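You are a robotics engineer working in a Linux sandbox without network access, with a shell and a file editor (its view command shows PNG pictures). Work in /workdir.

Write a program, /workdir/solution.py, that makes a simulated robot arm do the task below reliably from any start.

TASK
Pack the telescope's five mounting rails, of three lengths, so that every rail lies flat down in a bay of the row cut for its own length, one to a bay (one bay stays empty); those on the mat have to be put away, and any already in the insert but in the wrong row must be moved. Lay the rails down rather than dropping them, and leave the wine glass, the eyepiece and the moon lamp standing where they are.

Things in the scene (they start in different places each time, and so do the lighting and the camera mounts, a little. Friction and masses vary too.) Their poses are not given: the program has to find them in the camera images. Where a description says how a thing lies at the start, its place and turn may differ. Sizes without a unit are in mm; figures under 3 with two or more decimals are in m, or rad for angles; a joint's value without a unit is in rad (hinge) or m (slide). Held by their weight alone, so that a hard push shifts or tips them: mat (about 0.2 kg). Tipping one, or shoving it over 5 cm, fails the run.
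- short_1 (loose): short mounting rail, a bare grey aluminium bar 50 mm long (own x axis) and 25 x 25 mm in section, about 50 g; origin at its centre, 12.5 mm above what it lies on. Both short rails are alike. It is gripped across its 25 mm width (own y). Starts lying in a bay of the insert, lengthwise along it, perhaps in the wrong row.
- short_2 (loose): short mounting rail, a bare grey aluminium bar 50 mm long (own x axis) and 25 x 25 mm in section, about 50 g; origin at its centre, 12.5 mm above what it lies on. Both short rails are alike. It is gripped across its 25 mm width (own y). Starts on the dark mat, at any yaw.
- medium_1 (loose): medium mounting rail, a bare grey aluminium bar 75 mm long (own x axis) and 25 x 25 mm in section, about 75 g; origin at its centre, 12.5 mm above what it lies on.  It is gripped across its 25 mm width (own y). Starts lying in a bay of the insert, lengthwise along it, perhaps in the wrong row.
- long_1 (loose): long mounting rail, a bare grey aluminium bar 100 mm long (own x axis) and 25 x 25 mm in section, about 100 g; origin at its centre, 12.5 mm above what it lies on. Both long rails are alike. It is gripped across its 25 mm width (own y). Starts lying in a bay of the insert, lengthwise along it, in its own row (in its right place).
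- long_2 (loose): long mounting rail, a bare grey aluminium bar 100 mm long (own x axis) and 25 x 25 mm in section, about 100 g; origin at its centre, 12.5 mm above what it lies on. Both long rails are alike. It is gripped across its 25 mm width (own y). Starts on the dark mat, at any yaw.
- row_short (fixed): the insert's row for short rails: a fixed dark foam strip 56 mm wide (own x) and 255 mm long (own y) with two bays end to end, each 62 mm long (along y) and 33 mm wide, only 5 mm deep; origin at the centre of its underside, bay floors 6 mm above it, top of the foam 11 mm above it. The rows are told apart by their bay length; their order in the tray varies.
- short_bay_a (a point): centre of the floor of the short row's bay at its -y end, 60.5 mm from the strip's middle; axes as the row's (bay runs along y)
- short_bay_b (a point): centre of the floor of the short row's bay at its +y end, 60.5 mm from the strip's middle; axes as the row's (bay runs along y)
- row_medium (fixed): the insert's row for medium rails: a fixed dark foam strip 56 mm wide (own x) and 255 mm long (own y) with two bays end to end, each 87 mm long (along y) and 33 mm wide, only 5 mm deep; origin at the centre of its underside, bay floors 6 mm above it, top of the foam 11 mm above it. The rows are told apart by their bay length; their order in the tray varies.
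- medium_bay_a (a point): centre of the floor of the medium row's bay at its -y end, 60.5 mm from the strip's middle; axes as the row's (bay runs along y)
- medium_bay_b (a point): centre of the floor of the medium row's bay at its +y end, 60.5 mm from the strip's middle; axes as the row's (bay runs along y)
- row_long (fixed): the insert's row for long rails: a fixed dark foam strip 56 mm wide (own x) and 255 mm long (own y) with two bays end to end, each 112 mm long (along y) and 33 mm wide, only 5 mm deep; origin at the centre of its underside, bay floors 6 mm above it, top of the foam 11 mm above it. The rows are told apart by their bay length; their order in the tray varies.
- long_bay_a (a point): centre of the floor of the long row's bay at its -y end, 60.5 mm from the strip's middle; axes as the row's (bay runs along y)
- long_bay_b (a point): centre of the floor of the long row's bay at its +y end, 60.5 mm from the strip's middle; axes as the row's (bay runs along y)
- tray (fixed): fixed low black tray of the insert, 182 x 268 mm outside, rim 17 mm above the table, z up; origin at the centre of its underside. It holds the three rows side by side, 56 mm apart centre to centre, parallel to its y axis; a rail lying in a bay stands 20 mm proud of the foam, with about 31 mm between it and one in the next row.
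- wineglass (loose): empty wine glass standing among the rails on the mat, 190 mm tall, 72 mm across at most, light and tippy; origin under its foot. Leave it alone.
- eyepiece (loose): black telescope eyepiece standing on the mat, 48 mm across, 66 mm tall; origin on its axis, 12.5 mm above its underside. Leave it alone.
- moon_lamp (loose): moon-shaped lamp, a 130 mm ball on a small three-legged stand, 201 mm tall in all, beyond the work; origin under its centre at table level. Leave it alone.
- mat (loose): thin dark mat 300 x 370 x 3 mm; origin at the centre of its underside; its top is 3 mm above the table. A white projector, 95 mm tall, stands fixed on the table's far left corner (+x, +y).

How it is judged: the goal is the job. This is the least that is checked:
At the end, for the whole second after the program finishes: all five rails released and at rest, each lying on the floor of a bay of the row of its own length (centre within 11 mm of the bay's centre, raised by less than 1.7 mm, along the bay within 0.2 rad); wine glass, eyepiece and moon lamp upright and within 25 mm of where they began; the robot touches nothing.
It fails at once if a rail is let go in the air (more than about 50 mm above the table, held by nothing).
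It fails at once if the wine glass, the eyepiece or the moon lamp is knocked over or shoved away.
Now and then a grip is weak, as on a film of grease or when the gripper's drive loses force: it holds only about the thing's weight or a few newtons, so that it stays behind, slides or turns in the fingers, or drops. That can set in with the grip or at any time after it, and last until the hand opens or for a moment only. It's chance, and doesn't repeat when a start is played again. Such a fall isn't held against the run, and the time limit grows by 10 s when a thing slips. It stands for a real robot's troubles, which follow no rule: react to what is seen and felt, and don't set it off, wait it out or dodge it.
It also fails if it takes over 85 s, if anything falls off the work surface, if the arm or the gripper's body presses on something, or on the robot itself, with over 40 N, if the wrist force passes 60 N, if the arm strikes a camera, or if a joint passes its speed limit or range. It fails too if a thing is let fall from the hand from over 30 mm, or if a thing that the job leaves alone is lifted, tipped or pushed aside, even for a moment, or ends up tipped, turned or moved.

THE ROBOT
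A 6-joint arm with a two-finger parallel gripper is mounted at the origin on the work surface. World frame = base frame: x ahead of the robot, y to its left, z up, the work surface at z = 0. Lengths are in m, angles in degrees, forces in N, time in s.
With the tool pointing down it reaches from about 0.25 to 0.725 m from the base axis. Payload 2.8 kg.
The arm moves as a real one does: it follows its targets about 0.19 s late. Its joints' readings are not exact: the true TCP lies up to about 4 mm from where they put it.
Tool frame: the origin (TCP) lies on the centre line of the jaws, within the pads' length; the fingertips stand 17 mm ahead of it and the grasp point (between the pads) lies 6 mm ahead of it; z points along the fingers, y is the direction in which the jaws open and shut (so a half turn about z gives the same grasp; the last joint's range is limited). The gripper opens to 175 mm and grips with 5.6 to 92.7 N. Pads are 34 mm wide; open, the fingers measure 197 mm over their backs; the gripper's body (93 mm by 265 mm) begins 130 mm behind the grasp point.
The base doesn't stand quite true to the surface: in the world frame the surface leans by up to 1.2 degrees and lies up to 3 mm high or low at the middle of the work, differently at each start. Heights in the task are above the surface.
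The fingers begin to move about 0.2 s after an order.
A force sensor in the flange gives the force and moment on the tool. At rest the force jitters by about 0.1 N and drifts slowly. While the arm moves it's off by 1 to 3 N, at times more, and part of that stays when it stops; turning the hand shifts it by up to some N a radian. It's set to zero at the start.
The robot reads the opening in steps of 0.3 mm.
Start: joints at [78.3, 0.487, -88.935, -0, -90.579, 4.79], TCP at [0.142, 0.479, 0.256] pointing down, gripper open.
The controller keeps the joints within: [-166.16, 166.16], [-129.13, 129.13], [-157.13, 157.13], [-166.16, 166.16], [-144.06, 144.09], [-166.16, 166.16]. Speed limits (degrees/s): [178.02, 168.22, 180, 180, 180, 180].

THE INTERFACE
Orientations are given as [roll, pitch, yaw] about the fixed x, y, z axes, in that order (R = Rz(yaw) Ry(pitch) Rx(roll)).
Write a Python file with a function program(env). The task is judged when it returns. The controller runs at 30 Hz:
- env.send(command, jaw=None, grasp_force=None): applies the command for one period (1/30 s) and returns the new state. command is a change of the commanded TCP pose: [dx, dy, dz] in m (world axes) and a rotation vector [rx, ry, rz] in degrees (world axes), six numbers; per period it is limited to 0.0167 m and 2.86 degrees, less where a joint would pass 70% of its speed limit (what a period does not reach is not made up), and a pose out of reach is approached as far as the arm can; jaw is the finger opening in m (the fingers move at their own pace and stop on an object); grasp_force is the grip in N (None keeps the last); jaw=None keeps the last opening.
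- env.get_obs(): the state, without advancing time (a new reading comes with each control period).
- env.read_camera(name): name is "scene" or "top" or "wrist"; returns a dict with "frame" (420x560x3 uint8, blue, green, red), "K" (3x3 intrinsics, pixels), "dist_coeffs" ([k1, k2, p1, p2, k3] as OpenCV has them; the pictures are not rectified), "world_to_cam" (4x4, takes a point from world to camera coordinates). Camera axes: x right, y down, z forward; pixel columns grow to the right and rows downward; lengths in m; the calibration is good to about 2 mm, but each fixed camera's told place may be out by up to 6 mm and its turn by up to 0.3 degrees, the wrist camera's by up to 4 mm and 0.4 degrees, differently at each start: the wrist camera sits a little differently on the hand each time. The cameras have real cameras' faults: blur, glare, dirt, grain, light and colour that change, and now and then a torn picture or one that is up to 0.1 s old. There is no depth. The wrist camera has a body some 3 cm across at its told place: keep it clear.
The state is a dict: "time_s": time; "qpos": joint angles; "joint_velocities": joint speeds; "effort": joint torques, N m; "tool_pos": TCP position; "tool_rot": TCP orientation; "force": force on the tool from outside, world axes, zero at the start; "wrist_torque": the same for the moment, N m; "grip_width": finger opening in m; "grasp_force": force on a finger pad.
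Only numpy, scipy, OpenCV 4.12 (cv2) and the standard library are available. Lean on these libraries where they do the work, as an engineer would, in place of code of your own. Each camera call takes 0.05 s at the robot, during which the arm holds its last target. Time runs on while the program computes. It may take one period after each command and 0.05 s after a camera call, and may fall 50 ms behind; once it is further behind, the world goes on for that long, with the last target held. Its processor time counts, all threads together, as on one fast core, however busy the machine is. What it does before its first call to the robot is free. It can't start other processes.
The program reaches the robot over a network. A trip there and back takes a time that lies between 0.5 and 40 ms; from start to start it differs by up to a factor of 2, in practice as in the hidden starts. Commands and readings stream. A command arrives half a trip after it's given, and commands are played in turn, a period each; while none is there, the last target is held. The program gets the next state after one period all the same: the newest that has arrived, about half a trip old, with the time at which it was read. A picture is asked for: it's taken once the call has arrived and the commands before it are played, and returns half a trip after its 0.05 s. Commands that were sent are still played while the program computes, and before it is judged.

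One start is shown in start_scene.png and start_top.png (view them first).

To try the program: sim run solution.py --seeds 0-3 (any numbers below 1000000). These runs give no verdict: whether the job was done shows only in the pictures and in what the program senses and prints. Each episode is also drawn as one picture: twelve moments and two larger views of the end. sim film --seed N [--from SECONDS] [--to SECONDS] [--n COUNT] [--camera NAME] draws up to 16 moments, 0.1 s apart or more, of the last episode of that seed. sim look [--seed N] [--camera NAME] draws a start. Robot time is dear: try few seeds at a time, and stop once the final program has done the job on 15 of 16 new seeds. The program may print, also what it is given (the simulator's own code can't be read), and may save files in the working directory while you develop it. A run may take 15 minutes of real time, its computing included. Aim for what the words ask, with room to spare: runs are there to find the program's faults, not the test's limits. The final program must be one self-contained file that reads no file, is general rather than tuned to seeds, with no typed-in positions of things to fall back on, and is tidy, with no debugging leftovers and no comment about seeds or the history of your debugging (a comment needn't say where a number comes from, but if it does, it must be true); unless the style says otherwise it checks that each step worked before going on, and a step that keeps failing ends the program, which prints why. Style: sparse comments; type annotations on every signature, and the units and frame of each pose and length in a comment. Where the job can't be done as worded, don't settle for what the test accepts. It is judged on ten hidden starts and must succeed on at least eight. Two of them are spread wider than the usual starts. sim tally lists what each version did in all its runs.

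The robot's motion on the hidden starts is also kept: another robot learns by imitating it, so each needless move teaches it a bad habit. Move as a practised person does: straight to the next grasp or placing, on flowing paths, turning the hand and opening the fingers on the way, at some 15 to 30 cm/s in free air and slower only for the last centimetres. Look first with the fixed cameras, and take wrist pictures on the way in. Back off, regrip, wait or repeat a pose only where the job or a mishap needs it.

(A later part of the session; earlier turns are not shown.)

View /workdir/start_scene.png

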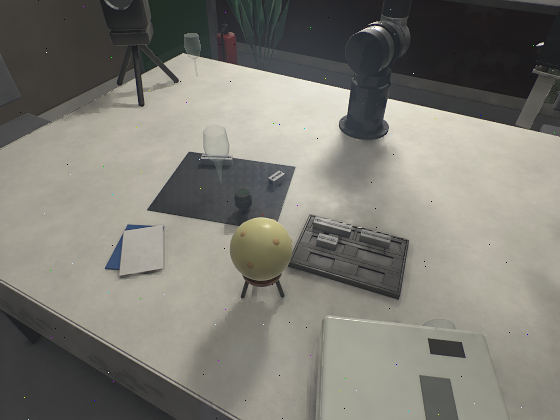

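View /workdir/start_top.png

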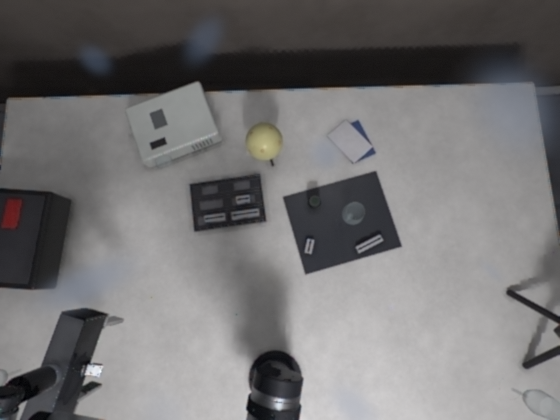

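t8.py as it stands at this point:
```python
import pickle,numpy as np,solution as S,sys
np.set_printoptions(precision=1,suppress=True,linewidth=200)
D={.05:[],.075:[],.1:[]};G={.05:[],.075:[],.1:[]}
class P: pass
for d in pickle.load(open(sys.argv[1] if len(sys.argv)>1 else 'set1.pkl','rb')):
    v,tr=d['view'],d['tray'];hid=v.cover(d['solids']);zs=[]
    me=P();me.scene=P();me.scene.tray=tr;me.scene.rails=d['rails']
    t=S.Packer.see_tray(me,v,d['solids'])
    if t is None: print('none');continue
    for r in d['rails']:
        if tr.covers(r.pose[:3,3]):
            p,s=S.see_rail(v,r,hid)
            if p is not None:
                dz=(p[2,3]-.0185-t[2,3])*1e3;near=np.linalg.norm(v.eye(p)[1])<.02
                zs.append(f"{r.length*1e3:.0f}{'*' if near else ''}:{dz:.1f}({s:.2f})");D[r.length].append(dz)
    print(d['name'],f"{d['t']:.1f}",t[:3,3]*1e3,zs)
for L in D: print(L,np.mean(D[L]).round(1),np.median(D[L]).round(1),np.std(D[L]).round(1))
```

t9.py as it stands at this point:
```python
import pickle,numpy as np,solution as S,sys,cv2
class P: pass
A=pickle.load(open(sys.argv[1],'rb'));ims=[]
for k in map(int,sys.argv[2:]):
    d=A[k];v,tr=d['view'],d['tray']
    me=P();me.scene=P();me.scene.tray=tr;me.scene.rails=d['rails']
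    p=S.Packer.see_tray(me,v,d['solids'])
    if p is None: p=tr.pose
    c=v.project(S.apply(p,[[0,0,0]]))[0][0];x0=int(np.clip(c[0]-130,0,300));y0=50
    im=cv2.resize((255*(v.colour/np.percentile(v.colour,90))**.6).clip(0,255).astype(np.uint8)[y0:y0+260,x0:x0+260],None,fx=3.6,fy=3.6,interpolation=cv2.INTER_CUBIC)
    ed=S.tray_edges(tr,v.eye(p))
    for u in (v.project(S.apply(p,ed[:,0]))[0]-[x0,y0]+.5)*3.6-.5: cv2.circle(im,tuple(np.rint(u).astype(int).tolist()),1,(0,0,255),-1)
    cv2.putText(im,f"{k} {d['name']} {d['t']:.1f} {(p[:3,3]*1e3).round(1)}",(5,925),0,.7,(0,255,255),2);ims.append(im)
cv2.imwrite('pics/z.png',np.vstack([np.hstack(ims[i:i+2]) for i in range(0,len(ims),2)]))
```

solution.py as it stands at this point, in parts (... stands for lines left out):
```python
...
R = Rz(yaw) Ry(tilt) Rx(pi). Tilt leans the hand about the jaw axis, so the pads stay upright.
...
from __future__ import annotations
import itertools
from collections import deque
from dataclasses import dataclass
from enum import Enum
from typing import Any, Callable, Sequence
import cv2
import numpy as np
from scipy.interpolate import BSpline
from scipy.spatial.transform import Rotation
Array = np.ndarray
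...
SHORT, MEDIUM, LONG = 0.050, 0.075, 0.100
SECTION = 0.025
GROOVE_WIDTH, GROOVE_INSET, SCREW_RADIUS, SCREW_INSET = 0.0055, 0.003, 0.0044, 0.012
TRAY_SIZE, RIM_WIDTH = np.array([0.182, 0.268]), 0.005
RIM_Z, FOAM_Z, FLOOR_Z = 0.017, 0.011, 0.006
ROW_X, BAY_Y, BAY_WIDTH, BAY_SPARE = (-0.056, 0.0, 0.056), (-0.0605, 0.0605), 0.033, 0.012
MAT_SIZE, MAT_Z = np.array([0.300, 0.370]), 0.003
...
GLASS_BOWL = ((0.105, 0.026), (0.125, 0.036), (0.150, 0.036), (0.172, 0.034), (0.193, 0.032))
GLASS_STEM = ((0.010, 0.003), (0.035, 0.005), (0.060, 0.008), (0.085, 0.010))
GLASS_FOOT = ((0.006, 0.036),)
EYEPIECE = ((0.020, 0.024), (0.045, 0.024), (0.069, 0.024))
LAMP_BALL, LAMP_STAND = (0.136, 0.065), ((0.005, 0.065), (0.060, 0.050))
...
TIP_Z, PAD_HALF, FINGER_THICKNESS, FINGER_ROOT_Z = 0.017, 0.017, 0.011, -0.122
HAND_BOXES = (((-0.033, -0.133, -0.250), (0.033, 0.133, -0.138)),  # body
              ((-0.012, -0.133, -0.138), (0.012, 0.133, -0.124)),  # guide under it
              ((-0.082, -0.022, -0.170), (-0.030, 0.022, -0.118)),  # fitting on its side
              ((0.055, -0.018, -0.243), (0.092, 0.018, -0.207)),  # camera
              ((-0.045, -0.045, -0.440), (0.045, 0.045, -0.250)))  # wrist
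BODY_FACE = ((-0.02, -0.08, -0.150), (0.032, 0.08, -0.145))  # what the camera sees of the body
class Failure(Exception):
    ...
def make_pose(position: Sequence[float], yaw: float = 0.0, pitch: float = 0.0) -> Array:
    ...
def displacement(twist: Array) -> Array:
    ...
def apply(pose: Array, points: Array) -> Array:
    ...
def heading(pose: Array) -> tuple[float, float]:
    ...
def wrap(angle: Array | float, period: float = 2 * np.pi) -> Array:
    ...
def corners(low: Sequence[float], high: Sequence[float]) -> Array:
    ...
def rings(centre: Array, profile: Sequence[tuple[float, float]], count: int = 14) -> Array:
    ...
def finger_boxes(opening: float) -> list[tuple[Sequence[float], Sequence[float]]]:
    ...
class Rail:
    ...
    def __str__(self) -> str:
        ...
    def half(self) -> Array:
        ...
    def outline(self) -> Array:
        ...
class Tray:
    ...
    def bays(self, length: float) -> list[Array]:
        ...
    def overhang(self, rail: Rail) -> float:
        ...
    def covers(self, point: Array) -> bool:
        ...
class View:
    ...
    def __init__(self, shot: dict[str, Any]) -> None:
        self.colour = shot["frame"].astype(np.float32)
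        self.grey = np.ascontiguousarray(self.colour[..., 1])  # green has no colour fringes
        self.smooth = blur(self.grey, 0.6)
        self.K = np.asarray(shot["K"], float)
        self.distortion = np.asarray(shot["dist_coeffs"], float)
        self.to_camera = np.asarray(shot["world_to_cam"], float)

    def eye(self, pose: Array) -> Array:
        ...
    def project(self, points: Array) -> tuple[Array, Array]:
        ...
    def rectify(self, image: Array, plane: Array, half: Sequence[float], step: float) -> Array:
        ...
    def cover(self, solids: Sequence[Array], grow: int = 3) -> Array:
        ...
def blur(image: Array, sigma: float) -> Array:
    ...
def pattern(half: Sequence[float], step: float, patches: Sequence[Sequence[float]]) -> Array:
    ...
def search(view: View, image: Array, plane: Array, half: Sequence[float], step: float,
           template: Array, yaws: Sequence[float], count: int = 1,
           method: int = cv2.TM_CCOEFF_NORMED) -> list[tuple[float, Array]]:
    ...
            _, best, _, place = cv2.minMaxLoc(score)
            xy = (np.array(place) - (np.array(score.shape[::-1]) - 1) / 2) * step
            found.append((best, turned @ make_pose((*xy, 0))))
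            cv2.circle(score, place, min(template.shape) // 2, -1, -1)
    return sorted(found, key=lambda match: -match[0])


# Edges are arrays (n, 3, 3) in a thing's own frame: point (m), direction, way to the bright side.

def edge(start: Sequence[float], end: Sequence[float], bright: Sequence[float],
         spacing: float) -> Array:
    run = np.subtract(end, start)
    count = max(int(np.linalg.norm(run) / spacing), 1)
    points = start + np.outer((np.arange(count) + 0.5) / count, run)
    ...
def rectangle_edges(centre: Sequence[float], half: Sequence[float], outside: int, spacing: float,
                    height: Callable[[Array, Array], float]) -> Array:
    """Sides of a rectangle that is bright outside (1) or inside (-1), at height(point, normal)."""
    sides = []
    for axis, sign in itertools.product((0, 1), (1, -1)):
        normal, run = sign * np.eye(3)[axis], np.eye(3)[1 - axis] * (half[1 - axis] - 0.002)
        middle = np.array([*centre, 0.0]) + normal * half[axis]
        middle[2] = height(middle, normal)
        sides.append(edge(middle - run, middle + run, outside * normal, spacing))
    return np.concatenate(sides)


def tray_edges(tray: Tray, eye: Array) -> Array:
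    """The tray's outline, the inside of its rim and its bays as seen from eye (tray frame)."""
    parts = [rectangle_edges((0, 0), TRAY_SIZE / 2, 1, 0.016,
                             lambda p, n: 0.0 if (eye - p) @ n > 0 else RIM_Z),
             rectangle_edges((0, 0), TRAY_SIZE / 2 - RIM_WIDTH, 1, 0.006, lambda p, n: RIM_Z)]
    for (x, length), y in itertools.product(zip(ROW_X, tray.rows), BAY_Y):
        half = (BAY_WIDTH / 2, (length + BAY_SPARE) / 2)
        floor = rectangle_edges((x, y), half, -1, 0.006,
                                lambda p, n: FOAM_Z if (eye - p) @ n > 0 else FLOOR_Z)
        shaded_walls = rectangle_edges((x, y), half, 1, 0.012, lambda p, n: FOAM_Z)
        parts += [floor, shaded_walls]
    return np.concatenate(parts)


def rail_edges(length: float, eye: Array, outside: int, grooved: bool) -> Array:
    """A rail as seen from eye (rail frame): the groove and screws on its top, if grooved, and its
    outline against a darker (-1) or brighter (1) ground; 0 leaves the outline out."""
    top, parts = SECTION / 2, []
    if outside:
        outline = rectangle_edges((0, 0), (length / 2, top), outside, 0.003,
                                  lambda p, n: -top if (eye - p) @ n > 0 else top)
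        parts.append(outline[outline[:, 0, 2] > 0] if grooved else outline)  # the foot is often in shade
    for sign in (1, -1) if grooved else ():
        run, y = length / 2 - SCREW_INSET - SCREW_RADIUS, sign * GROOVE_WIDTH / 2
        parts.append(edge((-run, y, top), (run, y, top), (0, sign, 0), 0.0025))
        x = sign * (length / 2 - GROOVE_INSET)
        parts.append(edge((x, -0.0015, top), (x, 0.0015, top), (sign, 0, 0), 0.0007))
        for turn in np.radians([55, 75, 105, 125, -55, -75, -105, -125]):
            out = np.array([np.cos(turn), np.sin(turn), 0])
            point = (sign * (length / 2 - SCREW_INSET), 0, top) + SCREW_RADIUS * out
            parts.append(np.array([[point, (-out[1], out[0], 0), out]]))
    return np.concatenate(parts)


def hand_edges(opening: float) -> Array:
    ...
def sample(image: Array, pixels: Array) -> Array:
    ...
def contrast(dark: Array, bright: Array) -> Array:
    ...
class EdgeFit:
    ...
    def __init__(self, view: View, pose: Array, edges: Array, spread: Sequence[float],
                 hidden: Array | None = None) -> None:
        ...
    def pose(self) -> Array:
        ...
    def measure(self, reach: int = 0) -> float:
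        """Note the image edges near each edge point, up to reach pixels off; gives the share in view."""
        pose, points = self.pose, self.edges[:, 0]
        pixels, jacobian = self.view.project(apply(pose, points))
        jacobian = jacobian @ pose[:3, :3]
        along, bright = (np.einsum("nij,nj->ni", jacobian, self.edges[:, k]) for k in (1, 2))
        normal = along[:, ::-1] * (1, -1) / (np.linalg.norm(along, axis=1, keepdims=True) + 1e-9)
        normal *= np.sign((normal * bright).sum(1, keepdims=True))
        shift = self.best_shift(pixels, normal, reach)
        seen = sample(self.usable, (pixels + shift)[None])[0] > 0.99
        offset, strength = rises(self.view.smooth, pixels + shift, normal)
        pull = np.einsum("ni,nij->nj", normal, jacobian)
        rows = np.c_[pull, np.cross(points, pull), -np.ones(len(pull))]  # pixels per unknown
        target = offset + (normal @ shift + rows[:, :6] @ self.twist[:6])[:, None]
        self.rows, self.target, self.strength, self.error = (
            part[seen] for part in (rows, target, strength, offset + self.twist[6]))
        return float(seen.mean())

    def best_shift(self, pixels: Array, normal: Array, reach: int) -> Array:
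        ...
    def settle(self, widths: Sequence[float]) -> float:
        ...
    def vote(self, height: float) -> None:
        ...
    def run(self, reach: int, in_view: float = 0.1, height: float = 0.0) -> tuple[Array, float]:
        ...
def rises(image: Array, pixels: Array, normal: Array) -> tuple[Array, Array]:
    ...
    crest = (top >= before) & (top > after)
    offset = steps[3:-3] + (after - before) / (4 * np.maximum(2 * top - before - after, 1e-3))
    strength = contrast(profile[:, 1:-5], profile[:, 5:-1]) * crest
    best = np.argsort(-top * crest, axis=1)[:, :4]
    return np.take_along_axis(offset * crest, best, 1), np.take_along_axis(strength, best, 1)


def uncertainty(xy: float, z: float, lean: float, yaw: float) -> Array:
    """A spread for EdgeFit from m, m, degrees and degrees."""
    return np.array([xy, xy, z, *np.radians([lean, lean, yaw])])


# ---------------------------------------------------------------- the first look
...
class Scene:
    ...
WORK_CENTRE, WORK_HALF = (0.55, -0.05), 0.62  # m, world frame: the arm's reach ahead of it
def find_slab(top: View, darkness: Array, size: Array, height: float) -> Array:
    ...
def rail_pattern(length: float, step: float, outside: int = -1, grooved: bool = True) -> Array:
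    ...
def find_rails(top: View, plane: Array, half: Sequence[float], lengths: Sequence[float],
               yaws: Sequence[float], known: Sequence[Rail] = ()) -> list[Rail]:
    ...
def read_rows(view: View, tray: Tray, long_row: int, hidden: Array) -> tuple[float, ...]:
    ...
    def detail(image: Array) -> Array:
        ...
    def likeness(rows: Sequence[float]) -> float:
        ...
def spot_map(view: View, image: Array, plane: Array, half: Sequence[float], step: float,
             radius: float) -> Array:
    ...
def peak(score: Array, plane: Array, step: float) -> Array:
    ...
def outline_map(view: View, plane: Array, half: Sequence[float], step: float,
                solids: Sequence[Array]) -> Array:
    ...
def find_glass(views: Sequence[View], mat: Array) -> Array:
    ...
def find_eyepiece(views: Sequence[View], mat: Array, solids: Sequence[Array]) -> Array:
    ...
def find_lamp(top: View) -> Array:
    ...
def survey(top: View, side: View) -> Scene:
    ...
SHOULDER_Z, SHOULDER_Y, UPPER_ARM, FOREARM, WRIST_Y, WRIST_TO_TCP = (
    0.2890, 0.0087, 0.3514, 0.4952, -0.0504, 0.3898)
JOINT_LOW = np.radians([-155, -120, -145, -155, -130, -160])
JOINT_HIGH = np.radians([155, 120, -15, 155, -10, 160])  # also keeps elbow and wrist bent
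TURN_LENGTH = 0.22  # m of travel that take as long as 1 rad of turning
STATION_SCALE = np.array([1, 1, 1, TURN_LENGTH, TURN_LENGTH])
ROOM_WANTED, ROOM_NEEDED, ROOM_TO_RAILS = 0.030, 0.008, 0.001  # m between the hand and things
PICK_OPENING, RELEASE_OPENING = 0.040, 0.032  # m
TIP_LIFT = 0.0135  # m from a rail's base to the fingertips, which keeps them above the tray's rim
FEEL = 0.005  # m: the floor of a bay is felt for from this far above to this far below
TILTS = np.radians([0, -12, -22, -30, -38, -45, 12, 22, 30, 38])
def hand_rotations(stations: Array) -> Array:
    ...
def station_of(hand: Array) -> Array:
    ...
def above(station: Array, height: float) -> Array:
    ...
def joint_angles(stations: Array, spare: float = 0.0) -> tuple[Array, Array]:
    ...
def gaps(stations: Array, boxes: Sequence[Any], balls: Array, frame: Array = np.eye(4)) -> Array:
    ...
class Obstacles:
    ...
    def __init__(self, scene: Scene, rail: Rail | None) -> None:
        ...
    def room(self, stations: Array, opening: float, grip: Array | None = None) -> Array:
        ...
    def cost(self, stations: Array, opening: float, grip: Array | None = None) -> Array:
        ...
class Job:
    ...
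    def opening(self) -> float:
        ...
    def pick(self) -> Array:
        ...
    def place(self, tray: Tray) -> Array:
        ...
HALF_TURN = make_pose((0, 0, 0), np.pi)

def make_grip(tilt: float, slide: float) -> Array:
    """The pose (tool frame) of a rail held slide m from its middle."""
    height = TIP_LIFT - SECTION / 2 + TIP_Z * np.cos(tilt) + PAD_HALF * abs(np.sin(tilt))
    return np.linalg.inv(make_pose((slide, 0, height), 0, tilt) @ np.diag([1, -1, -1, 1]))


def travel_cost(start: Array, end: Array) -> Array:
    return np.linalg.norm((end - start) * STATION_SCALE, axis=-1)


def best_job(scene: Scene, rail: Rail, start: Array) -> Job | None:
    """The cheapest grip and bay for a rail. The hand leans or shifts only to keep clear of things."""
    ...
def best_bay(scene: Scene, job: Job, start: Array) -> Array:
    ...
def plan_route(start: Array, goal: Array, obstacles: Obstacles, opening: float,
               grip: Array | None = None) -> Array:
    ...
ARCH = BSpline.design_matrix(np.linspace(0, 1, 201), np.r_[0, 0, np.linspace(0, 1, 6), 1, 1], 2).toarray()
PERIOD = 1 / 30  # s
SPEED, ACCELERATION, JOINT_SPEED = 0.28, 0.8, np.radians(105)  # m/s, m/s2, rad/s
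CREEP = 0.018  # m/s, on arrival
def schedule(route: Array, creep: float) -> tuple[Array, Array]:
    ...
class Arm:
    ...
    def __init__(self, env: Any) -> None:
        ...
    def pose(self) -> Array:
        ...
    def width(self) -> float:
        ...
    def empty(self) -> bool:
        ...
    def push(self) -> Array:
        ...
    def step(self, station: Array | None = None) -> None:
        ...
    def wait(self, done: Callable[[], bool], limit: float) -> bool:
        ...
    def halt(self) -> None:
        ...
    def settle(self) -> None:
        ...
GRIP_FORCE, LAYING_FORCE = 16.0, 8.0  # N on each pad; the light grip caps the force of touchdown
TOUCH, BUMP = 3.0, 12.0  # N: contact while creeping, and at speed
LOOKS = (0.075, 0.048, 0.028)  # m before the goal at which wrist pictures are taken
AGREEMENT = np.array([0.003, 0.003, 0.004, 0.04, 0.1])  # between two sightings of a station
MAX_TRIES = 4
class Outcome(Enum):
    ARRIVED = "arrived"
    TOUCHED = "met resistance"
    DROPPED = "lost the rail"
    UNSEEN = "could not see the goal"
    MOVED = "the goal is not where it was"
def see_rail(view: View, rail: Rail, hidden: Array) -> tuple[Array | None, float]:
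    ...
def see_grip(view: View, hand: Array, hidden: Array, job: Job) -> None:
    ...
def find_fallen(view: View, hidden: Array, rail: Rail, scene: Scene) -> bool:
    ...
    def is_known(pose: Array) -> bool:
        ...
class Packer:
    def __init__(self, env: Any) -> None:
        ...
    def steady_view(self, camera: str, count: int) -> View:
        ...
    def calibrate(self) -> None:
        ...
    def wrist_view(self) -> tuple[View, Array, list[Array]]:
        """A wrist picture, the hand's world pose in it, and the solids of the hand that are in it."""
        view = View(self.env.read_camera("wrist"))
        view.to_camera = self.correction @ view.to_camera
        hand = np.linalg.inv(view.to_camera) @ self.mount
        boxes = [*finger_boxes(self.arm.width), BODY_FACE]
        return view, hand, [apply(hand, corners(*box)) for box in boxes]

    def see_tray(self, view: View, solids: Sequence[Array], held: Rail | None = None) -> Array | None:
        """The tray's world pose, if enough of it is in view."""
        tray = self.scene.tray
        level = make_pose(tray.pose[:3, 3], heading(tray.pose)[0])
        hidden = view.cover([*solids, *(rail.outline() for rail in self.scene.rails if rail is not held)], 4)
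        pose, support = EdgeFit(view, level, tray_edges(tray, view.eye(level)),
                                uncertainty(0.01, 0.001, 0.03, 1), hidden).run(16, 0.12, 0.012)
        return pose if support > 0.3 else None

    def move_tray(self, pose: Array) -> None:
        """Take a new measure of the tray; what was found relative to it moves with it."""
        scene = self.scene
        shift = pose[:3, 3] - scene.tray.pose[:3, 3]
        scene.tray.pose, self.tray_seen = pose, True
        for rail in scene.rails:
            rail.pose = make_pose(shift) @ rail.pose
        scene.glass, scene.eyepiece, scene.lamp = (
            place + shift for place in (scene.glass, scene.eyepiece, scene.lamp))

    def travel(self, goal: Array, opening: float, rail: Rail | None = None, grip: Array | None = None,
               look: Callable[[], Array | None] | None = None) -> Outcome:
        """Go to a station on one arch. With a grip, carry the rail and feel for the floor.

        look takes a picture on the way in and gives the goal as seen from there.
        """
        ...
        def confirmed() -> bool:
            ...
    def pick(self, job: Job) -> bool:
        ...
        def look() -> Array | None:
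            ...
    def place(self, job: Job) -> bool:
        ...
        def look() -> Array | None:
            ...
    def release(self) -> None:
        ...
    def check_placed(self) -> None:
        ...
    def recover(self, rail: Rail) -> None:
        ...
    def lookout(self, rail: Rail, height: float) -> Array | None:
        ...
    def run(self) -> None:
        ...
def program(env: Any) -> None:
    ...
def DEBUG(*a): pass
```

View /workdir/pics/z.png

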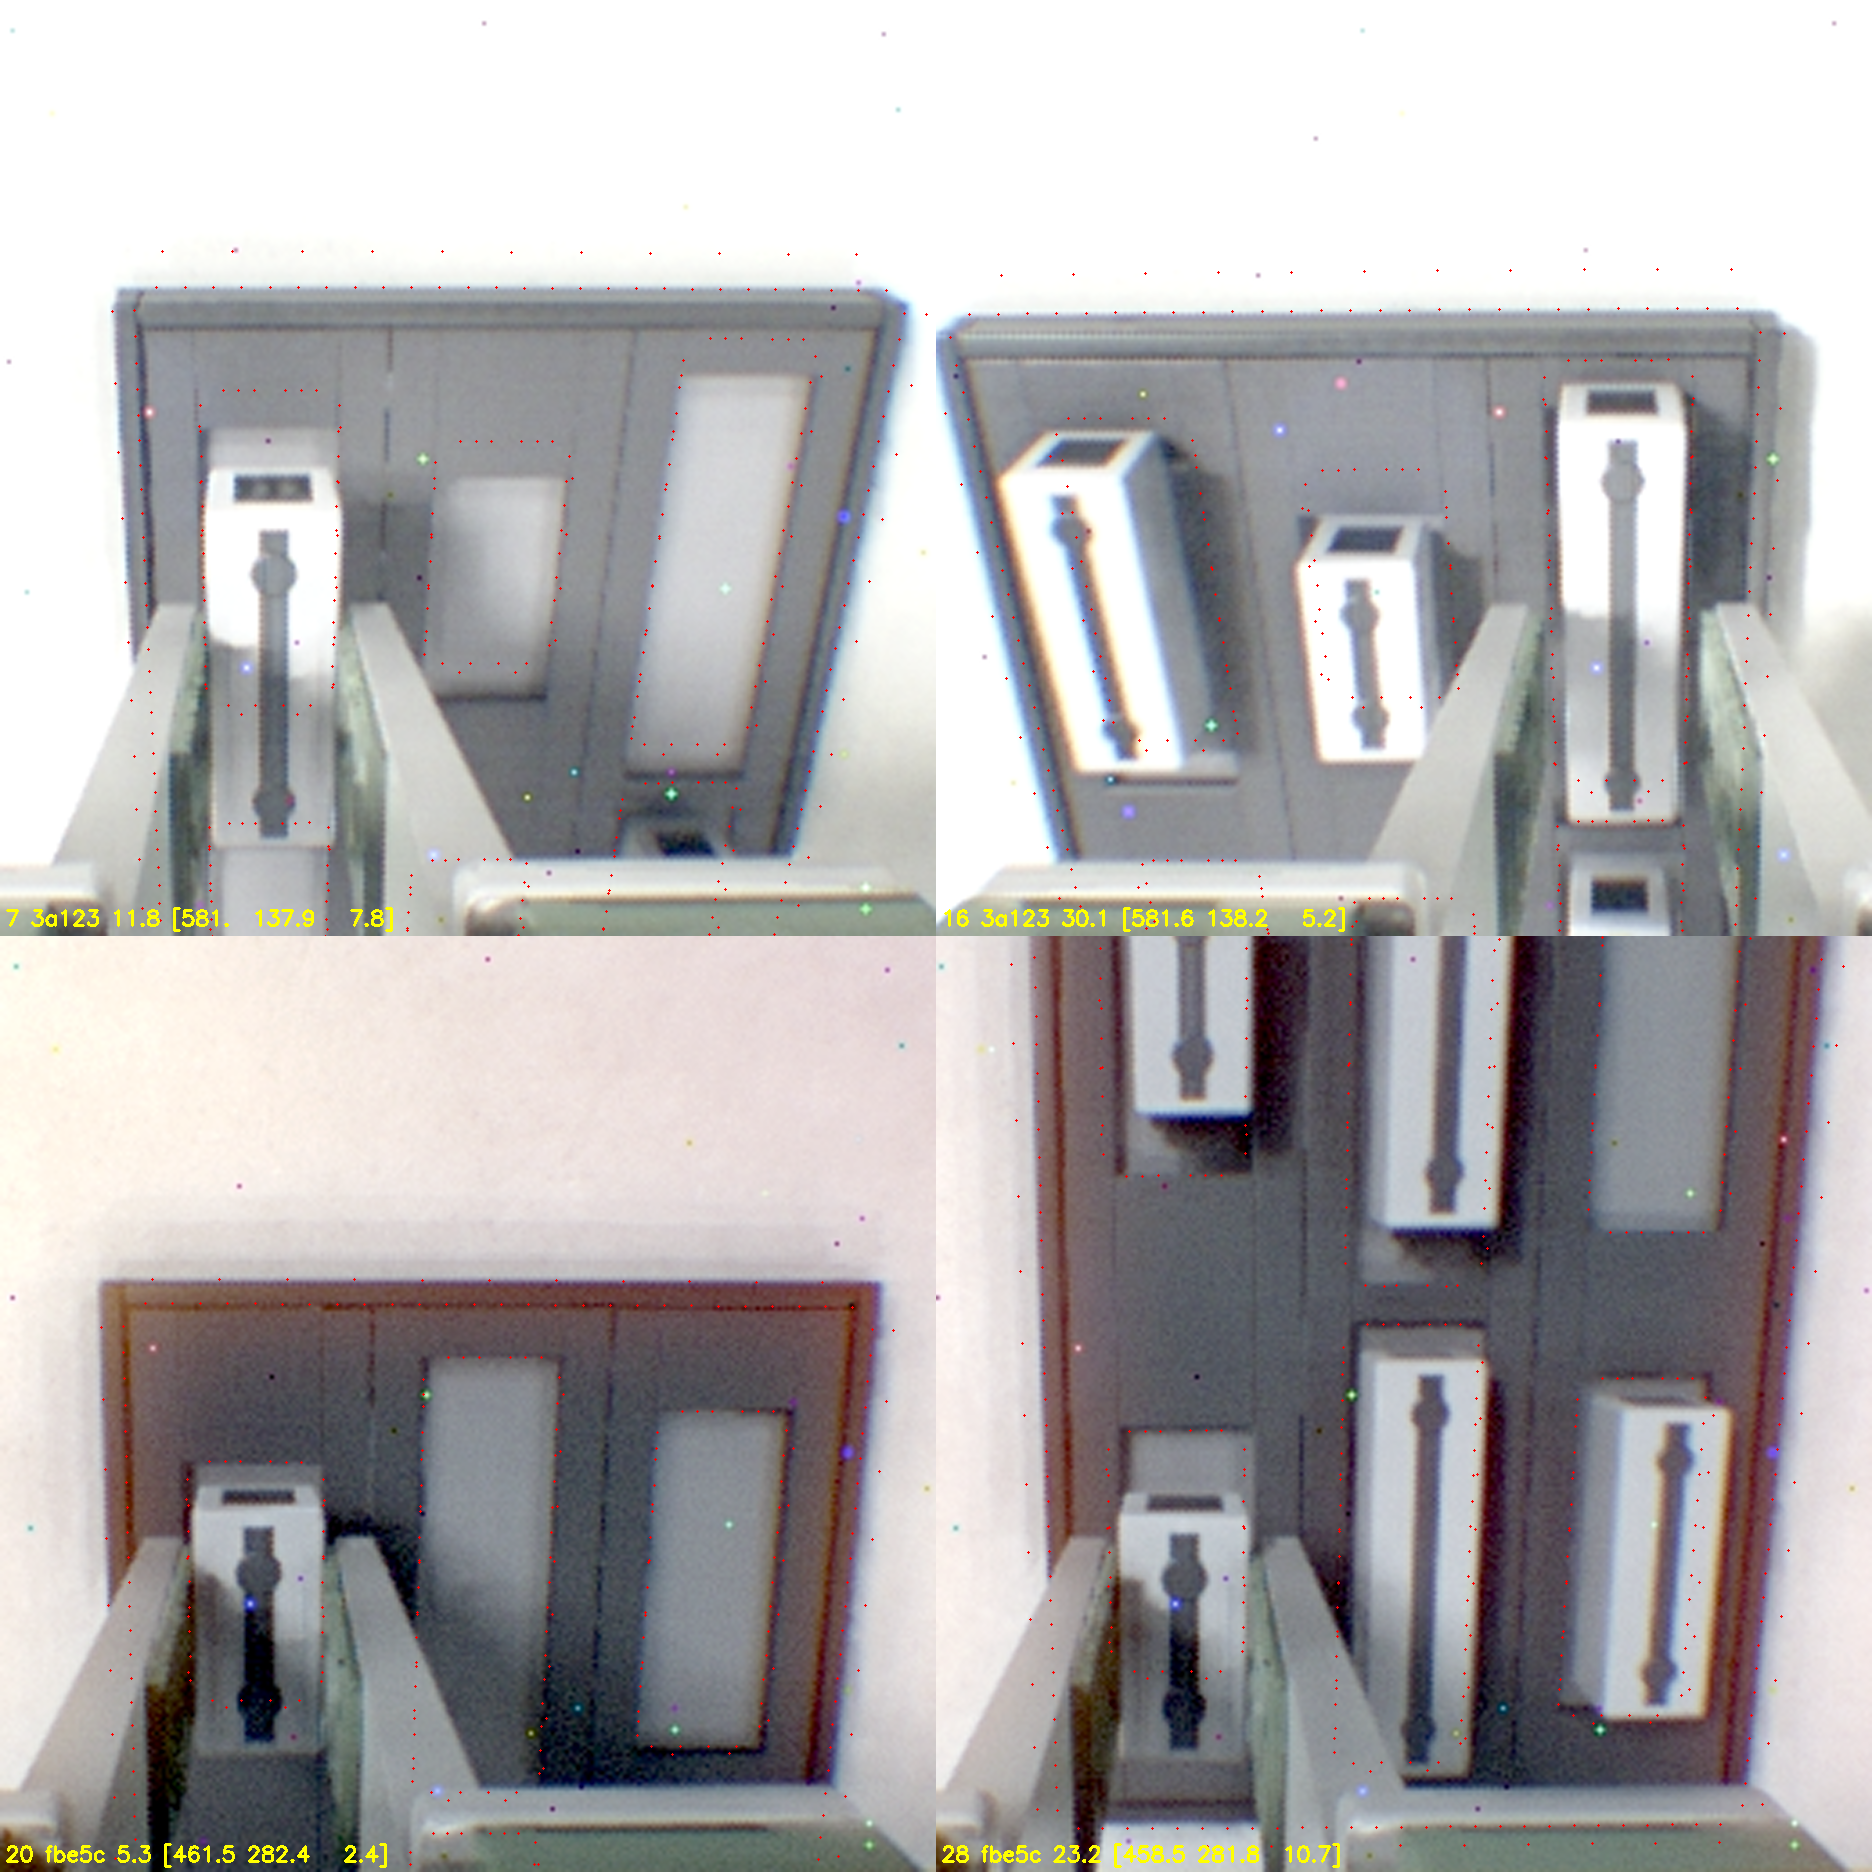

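```bash
cd /workdir; python3 - <<'E'
s=open('/workdir/solution.py').read()
s=s.replace("# Edges are arrays (n, 3, 3) in a thing's own frame: point (m), direction, way to the bright side.","# Edges are arrays (n, 3, 3) in a thing's own frame: point (m), direction, and way to the bright\n# side, which is zero for a thin dark line.")
s=s.replace('''"""Sides of a rectangle that is bright outside (1) or inside (-1), at height(point, normal)."""''','''"""A rectangle, bright outside (1), inside (-1) or a line (0), at height(point, normal)."""''')
a=s.index('def tray_edges');b=s.index('def rail_edges')
s=s[:a]+'''def tray_edges(tray: Tray, eye: Array) -> Array:
    """The tray's outline, the gaps around its rows, and its bays, as seen from eye (tray frame)."""
    def facing(near: float, far: float) -> Callable[[Array, Array], float]:
        return lambda point, normal: near if (eye - point) @ normal > 0 else far

    inside = TRAY_SIZE / 2 - RIM_WIDTH - 0.0007
    parts = [rectangle_edges((0, 0), TRAY_SIZE / 2, 1, 0.010, facing(0, RIM_Z)),
             rectangle_edges((0, 0), inside, 0, 0.008, facing(RIM_Z, FOAM_Z + 0.002))]
    parts += [edge((x, -inside[1], FOAM_Z), (x, inside[1], FOAM_Z), (0, 0, 0), 0.010)
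              for x in (ROW_X[0] / 2, ROW_X[2] / 2)]
    for (x, length), y in itertools.product(zip(ROW_X, tray.rows), BAY_Y):
        half = (BAY_WIDTH / 2, (length + BAY_SPARE) / 2)
        parts.append(rectangle_edges((x, y), half, -1, 0.005, facing(FOAM_Z, FLOOR_Z)))
    return np.concatenate(parts)


'''+s[b:]
s=s.replace('''        normal *= np.sign((normal * bright).sum(1, keepdims=True))
        shift = self.best_shift(pixels, normal, reach)
''','''        normal[(normal * bright).sum(1) < 0] *= -1
        stepped = bright.any(1)
        shift = self.best_shift(pixels[stepped], normal[stepped], reach)
''')
s=s.replace("rises(self.view.smooth, pixels + shift, normal)","features(self.view.smooth, pixels + shift, normal, stepped)").replace("-np.ones(len(pull))]","-1.0 * stepped]").replace("offset + self.twist[6]))","offset - rows[:, 6:] * self.twist[6]))")
a=s.index('def rises');b=s.index('def uncertainty')
s=s[:a]+'''def features(image: Array, pixels: Array, normal: Array, stepped: Array) -> tuple[Array, Array]:
    """Offsets (pixels along the normal) and contrasts of the clearest steps, or else dark lines."""
    steps = np.arange(-12, 12.1, 0.5)
    profile = sample(image, pixels[:, None] + steps[:, None] * normal[:, None])
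    flanks = np.minimum(profile[:, :-10], profile[:, 10:])
    dark = np.where(stepped[:, None], profile[:, 3:-7], profile[:, 5:-5])
    bright = np.where(stepped[:, None], profile[:, 7:-3], flanks)
    rise = bright - dark
    before, top, after = rise[:, :-2], rise[:, 1:-1], rise[:, 2:]
    crest = (top >= before) & (top > after)
    offset = steps[6:-6] + (after - before) / (4 * np.maximum(2 * top - before - after, 1e-3))
    strength = contrast(dark, bright)[:, 1:-1] * crest
    best = np.argsort(-top * crest, axis=1)[:, :3]
    return np.take_along_axis(offset * crest, best, 1), np.take_along_axis(strength, best, 1)


'''+s[b:]
open('/workdir/solution.py','w').write(s)
E
python3 t8.py; python3 t9.py set1.pkl 35 40 42 44
```

View /workdir/pics/z.png

```text
3a123 2.9 [580.9 127.3  -0.1] ['100:4.9(0.96)', '75:4.6(0.90)']
3a123 5.4 [579.9 129.3   9. ] ['100:-3.6(1.00)', '75:-2.8(0.95)']
3a123 5.7 [580.  128.5  10.7] ['100:-5.6(1.00)', '75:-4.6(1.00)']
3a123 6.0 [578.2 129.7   3.9] ['100:1.0(1.00)', '75:2.1(1.00)']
3a123 7.9 [578.8 129.7   4.3] ['100:-0.4(1.00)', '75:4.1(1.00)', '50*:-0.5(1.00)']
3a123 11.3 [579.8 128.8   2.5] []
3a123 11.5 [584.7 151.5   7.5] []
3a123 11.8 [578.4 130.    7.5] []
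3a123 13.7 [578.5 129.8   7.1] ['75*:-4.7(1.00)']
3a123 19.7 [579.7 127.8   6.8] ['75:4.7(0.89)']
3a123 20.0 [578.9 131.    5.7] ['75:2.8(1.00)']
3a123 20.3 [578.9 130.8   5.6] ['75:2.6(1.00)']
3a123 22.3 [578.9 130.6   5.4] ['75:2.1(1.00)', '50*:-0.4(0.99)']
3a123 27.8 [579.2 127.7   9. ] ['75:-4.5(0.94)', '50:-2.7(0.86)']
3a123 28.1 [578.4 130.7   6.2] ['75:-5.9(1.00)', '50:-1.4(1.00)']
3a123 28.3 [567.4 134.2   8.8] ['75:-8.2(1.00)', '50:-3.6(1.00)']
3a123 30.1 [567.3 134.1   8.5] ['75:-8.2(1.00)', '100*:-4.6(0.97)', '50:-3.7(1.00)']
fbe5c 2.2 [462.8 281.7  -1.2] []
fbe5c 4.8 [462.1 282.2  -0.5] []
fbe5c 5.0 [461.6 282.3   1.2] []
fbe5c 5.3 [461.7 282.4   1.8] []
fbe5c 6.8 [461.8 282.1   1.7] ['50*:-0.8(0.84)']
fbe5c 13.0 [460.7 282.2   0.6] ['50:3.0(0.88)']
fbe5c 13.2 [460.4 283.1   1.2] ['50:-1.3(1.00)']
fbe5c 13.5 [460.5 282.7   1.4] ['50:-2.1(1.00)']
fbe5c 15.3 [460.5 282.6   1.2] ['50:-1.6(1.00)', '100*:0.2(1.00)']
fbe5c 22.6 [461.5 283.3   2.5] ['100:1.7(0.87)', '75:-0.5(0.83)', '100:-3.9(0.90)']
fbe5c 22.9 [461.5 284.    2.8] ['100:-4.2(0.97)', '75:-5.4(0.99)', '50*:8.9(1.00)', '100:3.2(1.00)']
fbe5c 23.2 [450.2 280.1   9.9] ['100:-6.6(1.00)', '75:-8.6(1.00)', '50*:1.2(1.00)', '100:-4.5(1.00)']
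fbe5c 25.5 [450.  278.8   9.5] ['100:-5.7(1.00)', '75:-8.2(1.00)', '50*:0.9(1.00)', '100:-5.0(1.00)']
fbe5c 25.5 [461.3 282.4   4.2] ['100:-0.5(1.00)', '75:-4.4(1.00)', '50*:8.0(1.00)', '100:-0.4(1.00)', '50*:-1.1(1.00)']
ad5e8 2.7 [540.9 108.6  -1.2] []
ad5e8 3.0 [539.8 110.8   2.6] ['50*:-1.8(1.00)']
ad5e8 5.2 [539.4 110.5   1.8] []
ad5e8 5.5 [539.9 111.3   3.2] []
ad5e8 5.8 [539.8 110.8   3.3] []
ad5e8 7.5 [539.9 111.2   2.6] ['50*:-1.7(0.95)']
ad5e8 12.3 [540.  111.    2.4] []
ad5e8 12.6 [540.3 110.6   2.9] ['50:-2.1(0.93)']
ad5e8 12.9 [540.  111.1   3.5] ['50:-4.9(1.00)']
ad5e8 14.8 [540.1 110.8   3.1] ['50:-5.2(1.00)', '100*:-2.9(1.00)']
ad5e8 20.8 [536.8 112.8   1.8] []
ad5e8 21.0 [539.4 111.1   1.2] ['100:0.8(1.00)', '75:-0.9(1.00)']
ad5e8 21.3 [539.3 111.4   2.7] ['100:2.4(1.00)', '75:-0.6(1.00)']
ad5e8 23.5 [539.3 111.5   2.6] ['100:2.6(1.00)', '75:-1.1(1.00)', '50*:-2.1(1.00)']
0.05 -0.7 -1.5 3.4
0.075 -2.1 -1.9 4.4
0.1 -1.5 -0.5 3.3
```

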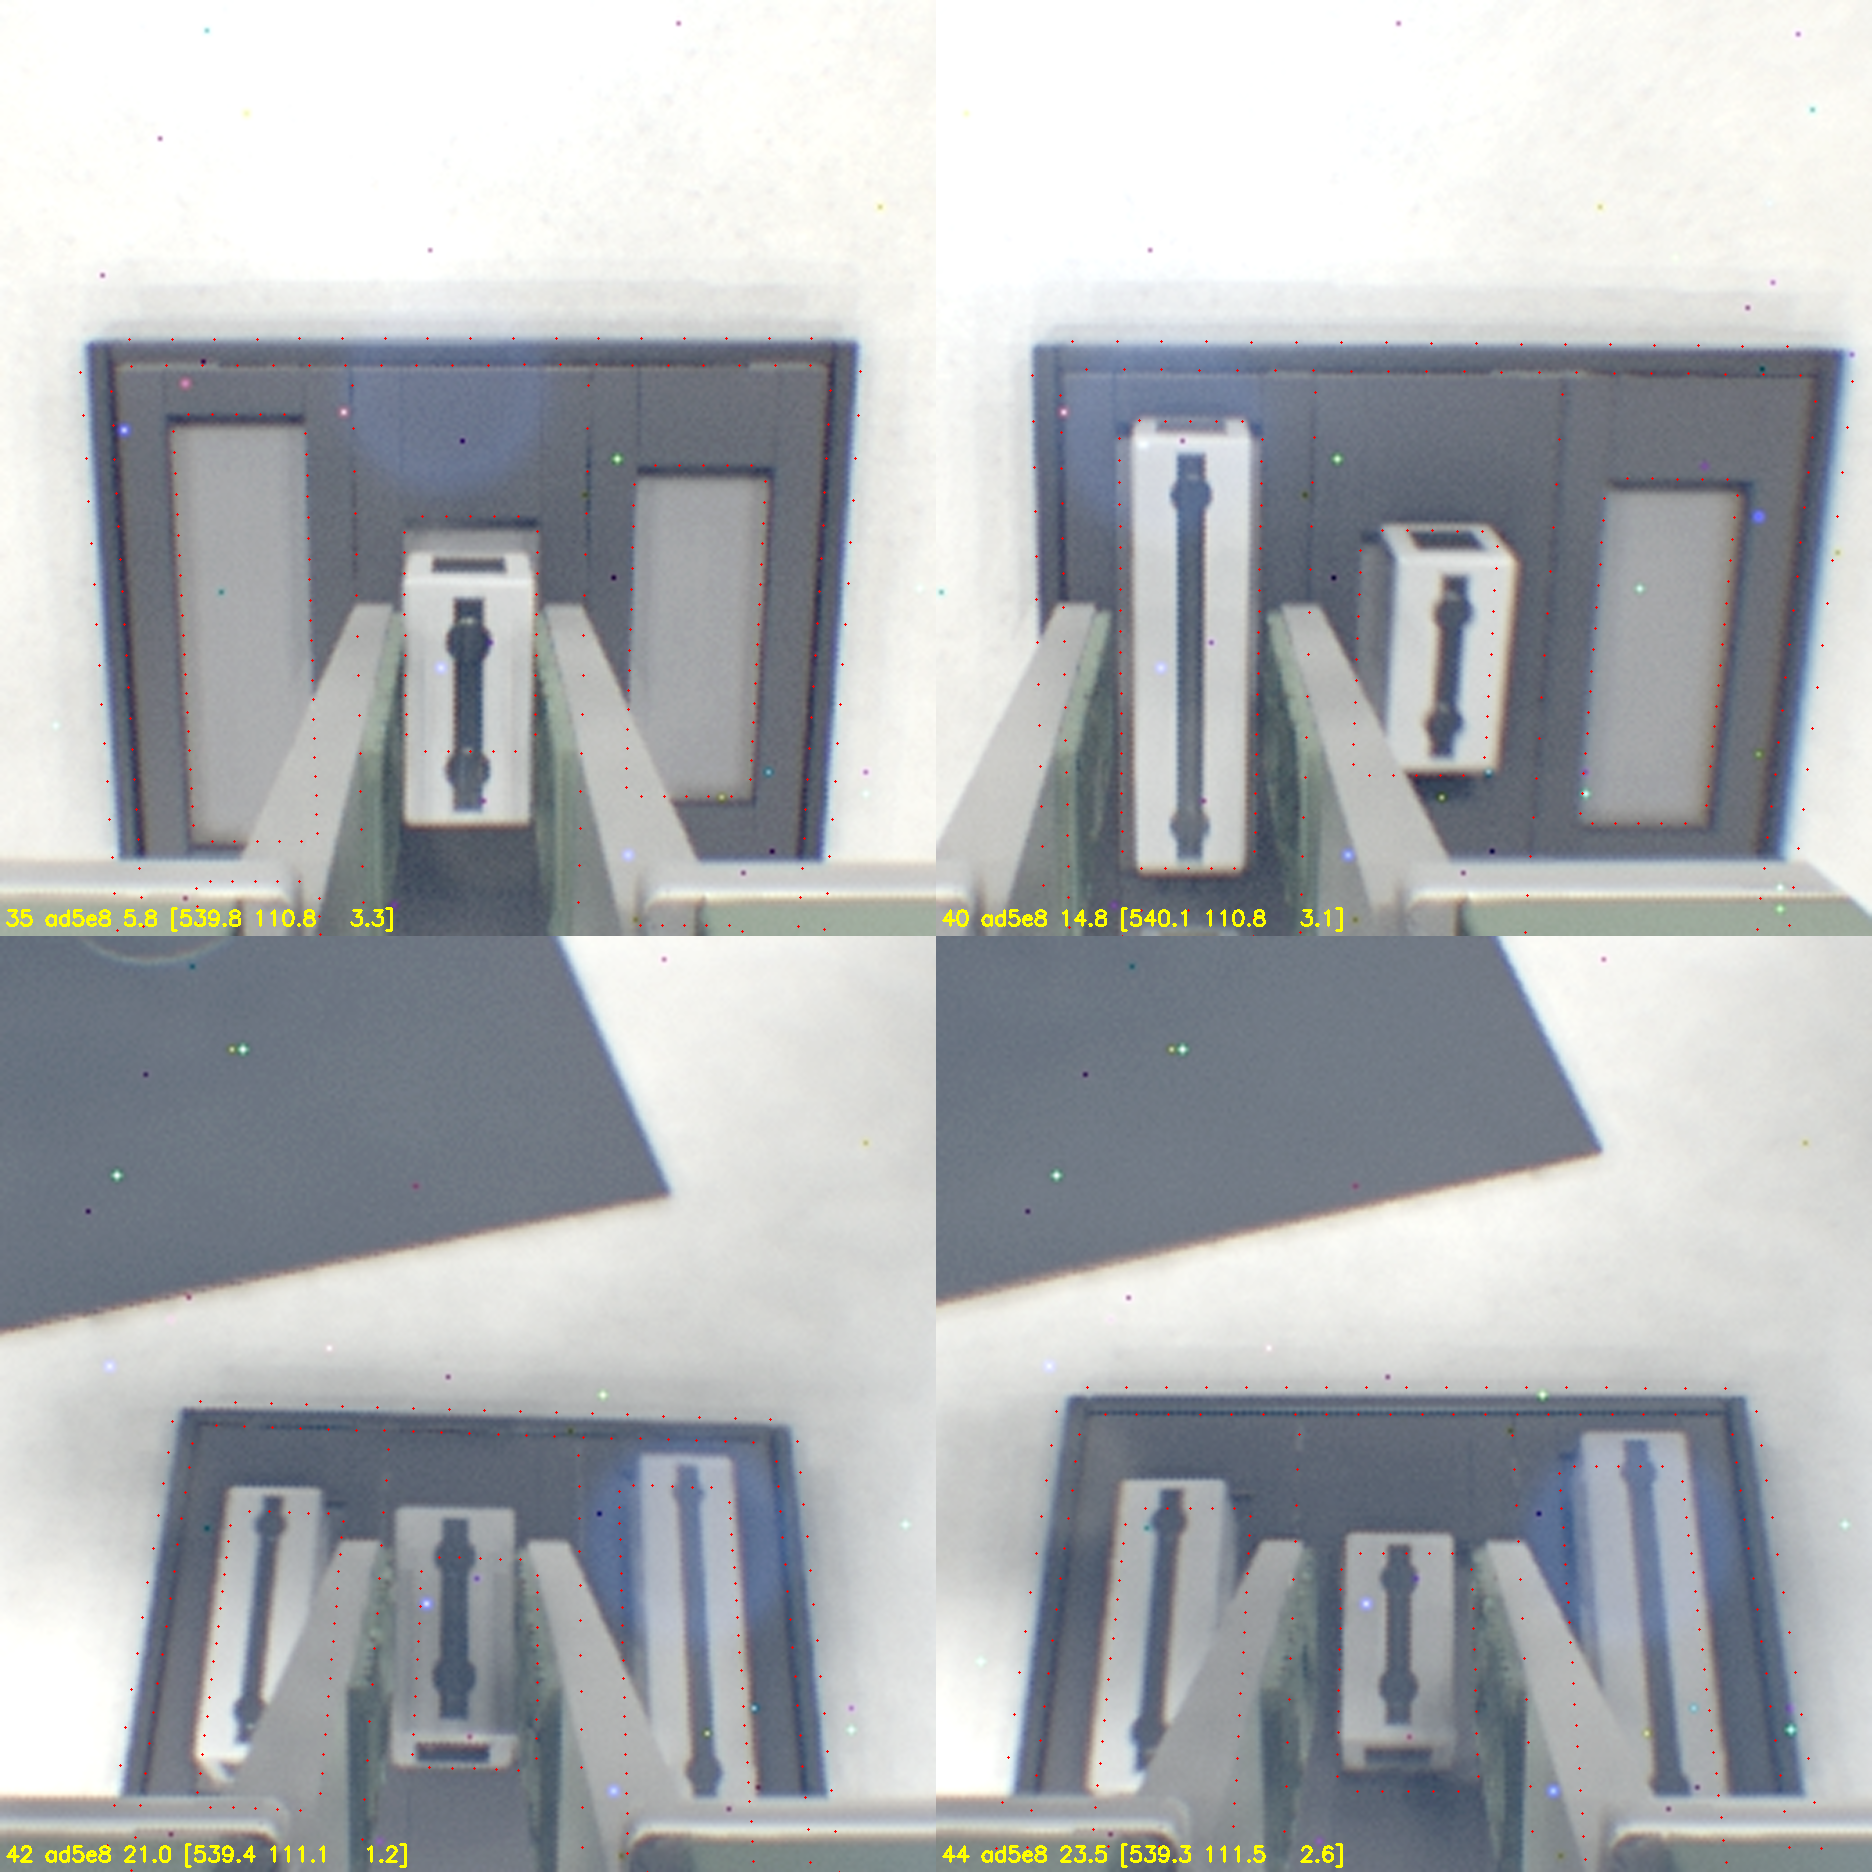

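```bash
cd /workdir; python3 - <<'E'
s=open('/workdir/solution.py').read()
a=s.index('    def vote');b=s.index('def features')
s=s[:a]+'''    def vote(self, slack: float) -> None:
        """Jump to the place, within slack m of the start, that most edges agree with.

        Shadows make false edges close to the true ones. The edges must run along x or y.
        """
        self.twist[:3] = 0
        error = self.target - (self.rows @ self.twist)[:, None]
        steps, shifts = np.arange(-14, 14.01, 0.25), np.linspace(-slack, slack, 41)
        votes = (self.strength[..., None] * np.exp(-((error[..., None] - steps) / 0.9) ** 2)).max(1)
        groups = [np.flatnonzero(np.abs(self.rows[:, :2]).argmax(1) == axis) for axis in (0, 1)]
        most = -np.inf
        for z in shifts[::4]:
            move, total = np.array([0, 0, z]), -6 * (z / slack) ** 2
            for axis, group in enumerate(groups):
                offsets = np.outer(shifts, self.rows[group, axis]) + z * self.rows[group, 2]
                places = np.clip(np.rint((offsets - steps[0]) * 4), 0, len(steps) - 1).astype(int)
                score = votes[group, places].sum(1) - 6 * (shifts / slack) ** 2
                move[axis], total = shifts[score.argmax()], total + score.max()
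            if total > most:
                most, self.twist[:3] = total, move

    def run(self, reach: int, in_view: float = 0.1, slack: float = 0.0) -> tuple[Array, float]:
        """The fitted pose and the share of visible edges that fit; in_view of all must be visible."""
        if self.measure(reach) < in_view:
            return self.start, 0.0
        self.settle((3.0, 2.0, 1.5, 1.5))
        if slack:
            self.vote(slack)
        if self.measure() < in_view:
            return self.start, 0.0
        support = self.settle((0.8,) * 3 if slack else (1.3, 1.0, 0.8, 0.8))
        return self.pose, support


'''+s[b:]
a=s.index('    def see_tray');b=s.index('    def travel')
s=s[:a]+'''    def see_tray(self, view: View, solids: Sequence[Array], held: Rail | None = None) -> Array | None:
        """The tray's world pose, if enough of it is in view."""
        tray = self.scene.tray
        level = make_pose(tray.pose[:3, 3], heading(tray.pose)[0])
        lying = [rail.outline() for rail in self.scene.rails if rail is not held]
        spread = uncertainty(0.005, self.tray_slack / 15, 0.03, 0.5)  # tight: one edge's points err alike
        pose, support = EdgeFit(view, level, tray_edges(tray, view.eye(level)), spread,
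                                view.cover([*solids, *lying], 4)).run(0, 0.1, self.tray_slack)
        return pose if support > 0.3 else None

'''+s[b:]
s=s.replace("        self.smooth = blur(self.grey, 0.6)\n","        self.smooth = blur(self.grey, 0.6)\n")
open('/workdir/solution.py','w').write(s)
E
cat > t8.py <<'E'
import pickle,numpy as np,solution as S,sys,cv2
np.set_printoptions(precision=1,suppress=True,linewidth=200)
class P: pass
T={'3a123':(578.7,130.2,5.5),'fbe5c':(461.2,282.5,2),'ad5e8':(539.9,111,2.7)}
A=pickle.load(open('set1.pkl','rb'))
F0,I0,C0=S.features,S.EdgeFit.__init__,S.contrast
for gam in(1,1.6,2.2):
 for bloom in(.01,.2,.5):
  def feat(im,px,n,st):
    S.contrast=lambda d,b:C0(255*(d/255)**(1/gam),255*(b/255)**(1/gam))
    r=F0(S.blur(np.float32(255*(v.grey/255)**gam),.6),px,n,st);S.contrast=C0;return r
  S.features=feat
  def init(s,*a,**k): I0(s,*a,**k);s.stiffness[6,6]=bloom**-2
  S.EdgeFit.__init__=init
  D={.05:[],.075:[],.1:[]};N=[];E=[];rng=np.random.default_rng(0);sup=[]
  for d in A:
    v,tr=d['view'],d['tray'];hid=v.cover(d['solids']);t0=np.array(T[d['name']])/1e3
    tr.pose[:3,3]=t0+rng.uniform(-.003,.003,3)
    me=P();me.scene=P();me.scene.tray=tr;me.scene.rails=d['rails'];me.tray_slack=.007
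    t=S.Packer.see_tray(me,v,d['solids'])
    if t is None: continue
    E.append((t[:3,3]-t0)*1e3)
    if len(sys.argv)>1 and gam==2.2 and bloom==.2: print(d['name'],round(d['t'],1),E[-1])
    for r in d['rails']:
        if tr.covers(r.pose[:3,3]):
            p,s=S.see_rail(v,r,hid)
            if p is not None:
                dz=(p[2,3]-.0185-t0[2])*1e3;D[r.length].append(dz)
                if abs(v.eye(p)[1])<.02:N.append(dz)
  E=np.array(E);print(gam,bloom,len(E),'tray',E.mean(0),E.std(0),np.abs(E).max(0),[f'{np.mean(x):.1f}+-{np.std(x):.1f}' for x in D.values()],np.array(N))
E
python3 t8.py
```

```text
1 0.01 45 tray [-0.  -0.2 -0.2] [0.9 0.8 1.6] [3.  2.8 3.7] ['0.6+-4.4', '-0.9+-3.5', '-0.1+-2.7'] [-1.5 -0.3 -0.2 -1.5 -2.7 -0.8  9.8  8.9  8.3 10.   0.8 -1.4 -1.5 -2.8 -2.5]
1 0.2 45 tray [-0.  -0.2 -0.3] [0.9 0.7 1.5] [3.1 2.8 3.7] ['0.8+-4.5', '-0.5+-2.8', '0.3+-2.1'] [-1.6 -2.5 -0.4 -1.6 -2.2 -0.6  9.8  9.   8.4 10.1  1.  -1.8 -1.7 -2.6 -2.3]
1 0.5 45 tray [ 0.  -0.3 -0.1] [0.9 0.7 1.6] [3.2 2.8 3.7] ['0.5+-4.4', '-0.7+-2.9', '0.4+-2.1'] [-1.7 -3.2 -0.4 -1.7 -1.1 -0.5  9.7  9.1  8.4 10.1  1.  -1.9 -1.9 -2.5 -2.2]
1.6 0.01 45 tray [-0.2 -0.1 -0.3] [0.8 0.8 1.6] [3.1 2.4 3.9] ['0.3+-4.2', '-0.8+-2.9', '-0.9+-2.2'] [-2.4 -2.2 -0.6 -2.  -2.8 -1.8  8.5  8.1  7.   8.3  0.2 -2.2 -3.6 -3.4 -2.8]
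1.6 0.2 45 tray [-0.1 -0.2 -0.3] [0.9 0.7 1.5] [3.2 2.7 3.5] ['0.4+-4.2', '-1.0+-2.8', '-0.7+-2.1'] [-2.3 -3.3 -0.4 -2.  -3.  -1.2  8.7  8.   7.3  8.7  0.6 -2.  -3.  -2.9 -2.5]
1.6 0.5 45 tray [ 0.  -0.3 -0.1] [0.9 0.8 1.7] [3.5 2.7 3.7] ['0.4+-4.2', '-1.0+-2.9', '-0.6+-2.2'] [-2.4 -3.6 -0.3 -1.9 -2.8 -1.1  8.8  8.1  7.5  8.9  0.8 -2.  -2.7 -2.8 -2.4]
2.2 0.01 45 tray [-0.2  0.  -0.2] [0.9 0.8 1.5] [3.3 1.9 2.8] ['-0.1+-4.0', '-1.4+-2.9', '-1.6+-2.4'] [-2.8 -3.8 -1.4 -2.3 -3.2 -2.3  8.   7.3  6.4  7.8  0.3 -3.1 -4.5 -3.9 -3. ]
2.2 0.2 45 tray [-0.2 -0.1 -0.2] [0.8 0.7 1.5] [3.2 2.  2.8] ['0.3+-4.2', '-1.5+-2.9', '-1.3+-2.4'] [-2.6 -3.8 -1.1 -2.2 -3.4 -1.6  8.   7.5  7.1  5.6  8.7  0.6 -2.5 -3.3 -3.1 -2.7]
2.2 0.5 45 tray [ 0.  -0.2 -0.1] [0.9 0.7 1.6] [3.  1.9 3. ] ['0.1+-4.2', '-1.5+-2.9', '-1.2+-2.4'] [-2.6 -3.8 -1.  -2.2 -3.5 -1.4  8.2  7.6  7.4  9.   0.9 -2.3 -3.  -2.9 -2.4]
```

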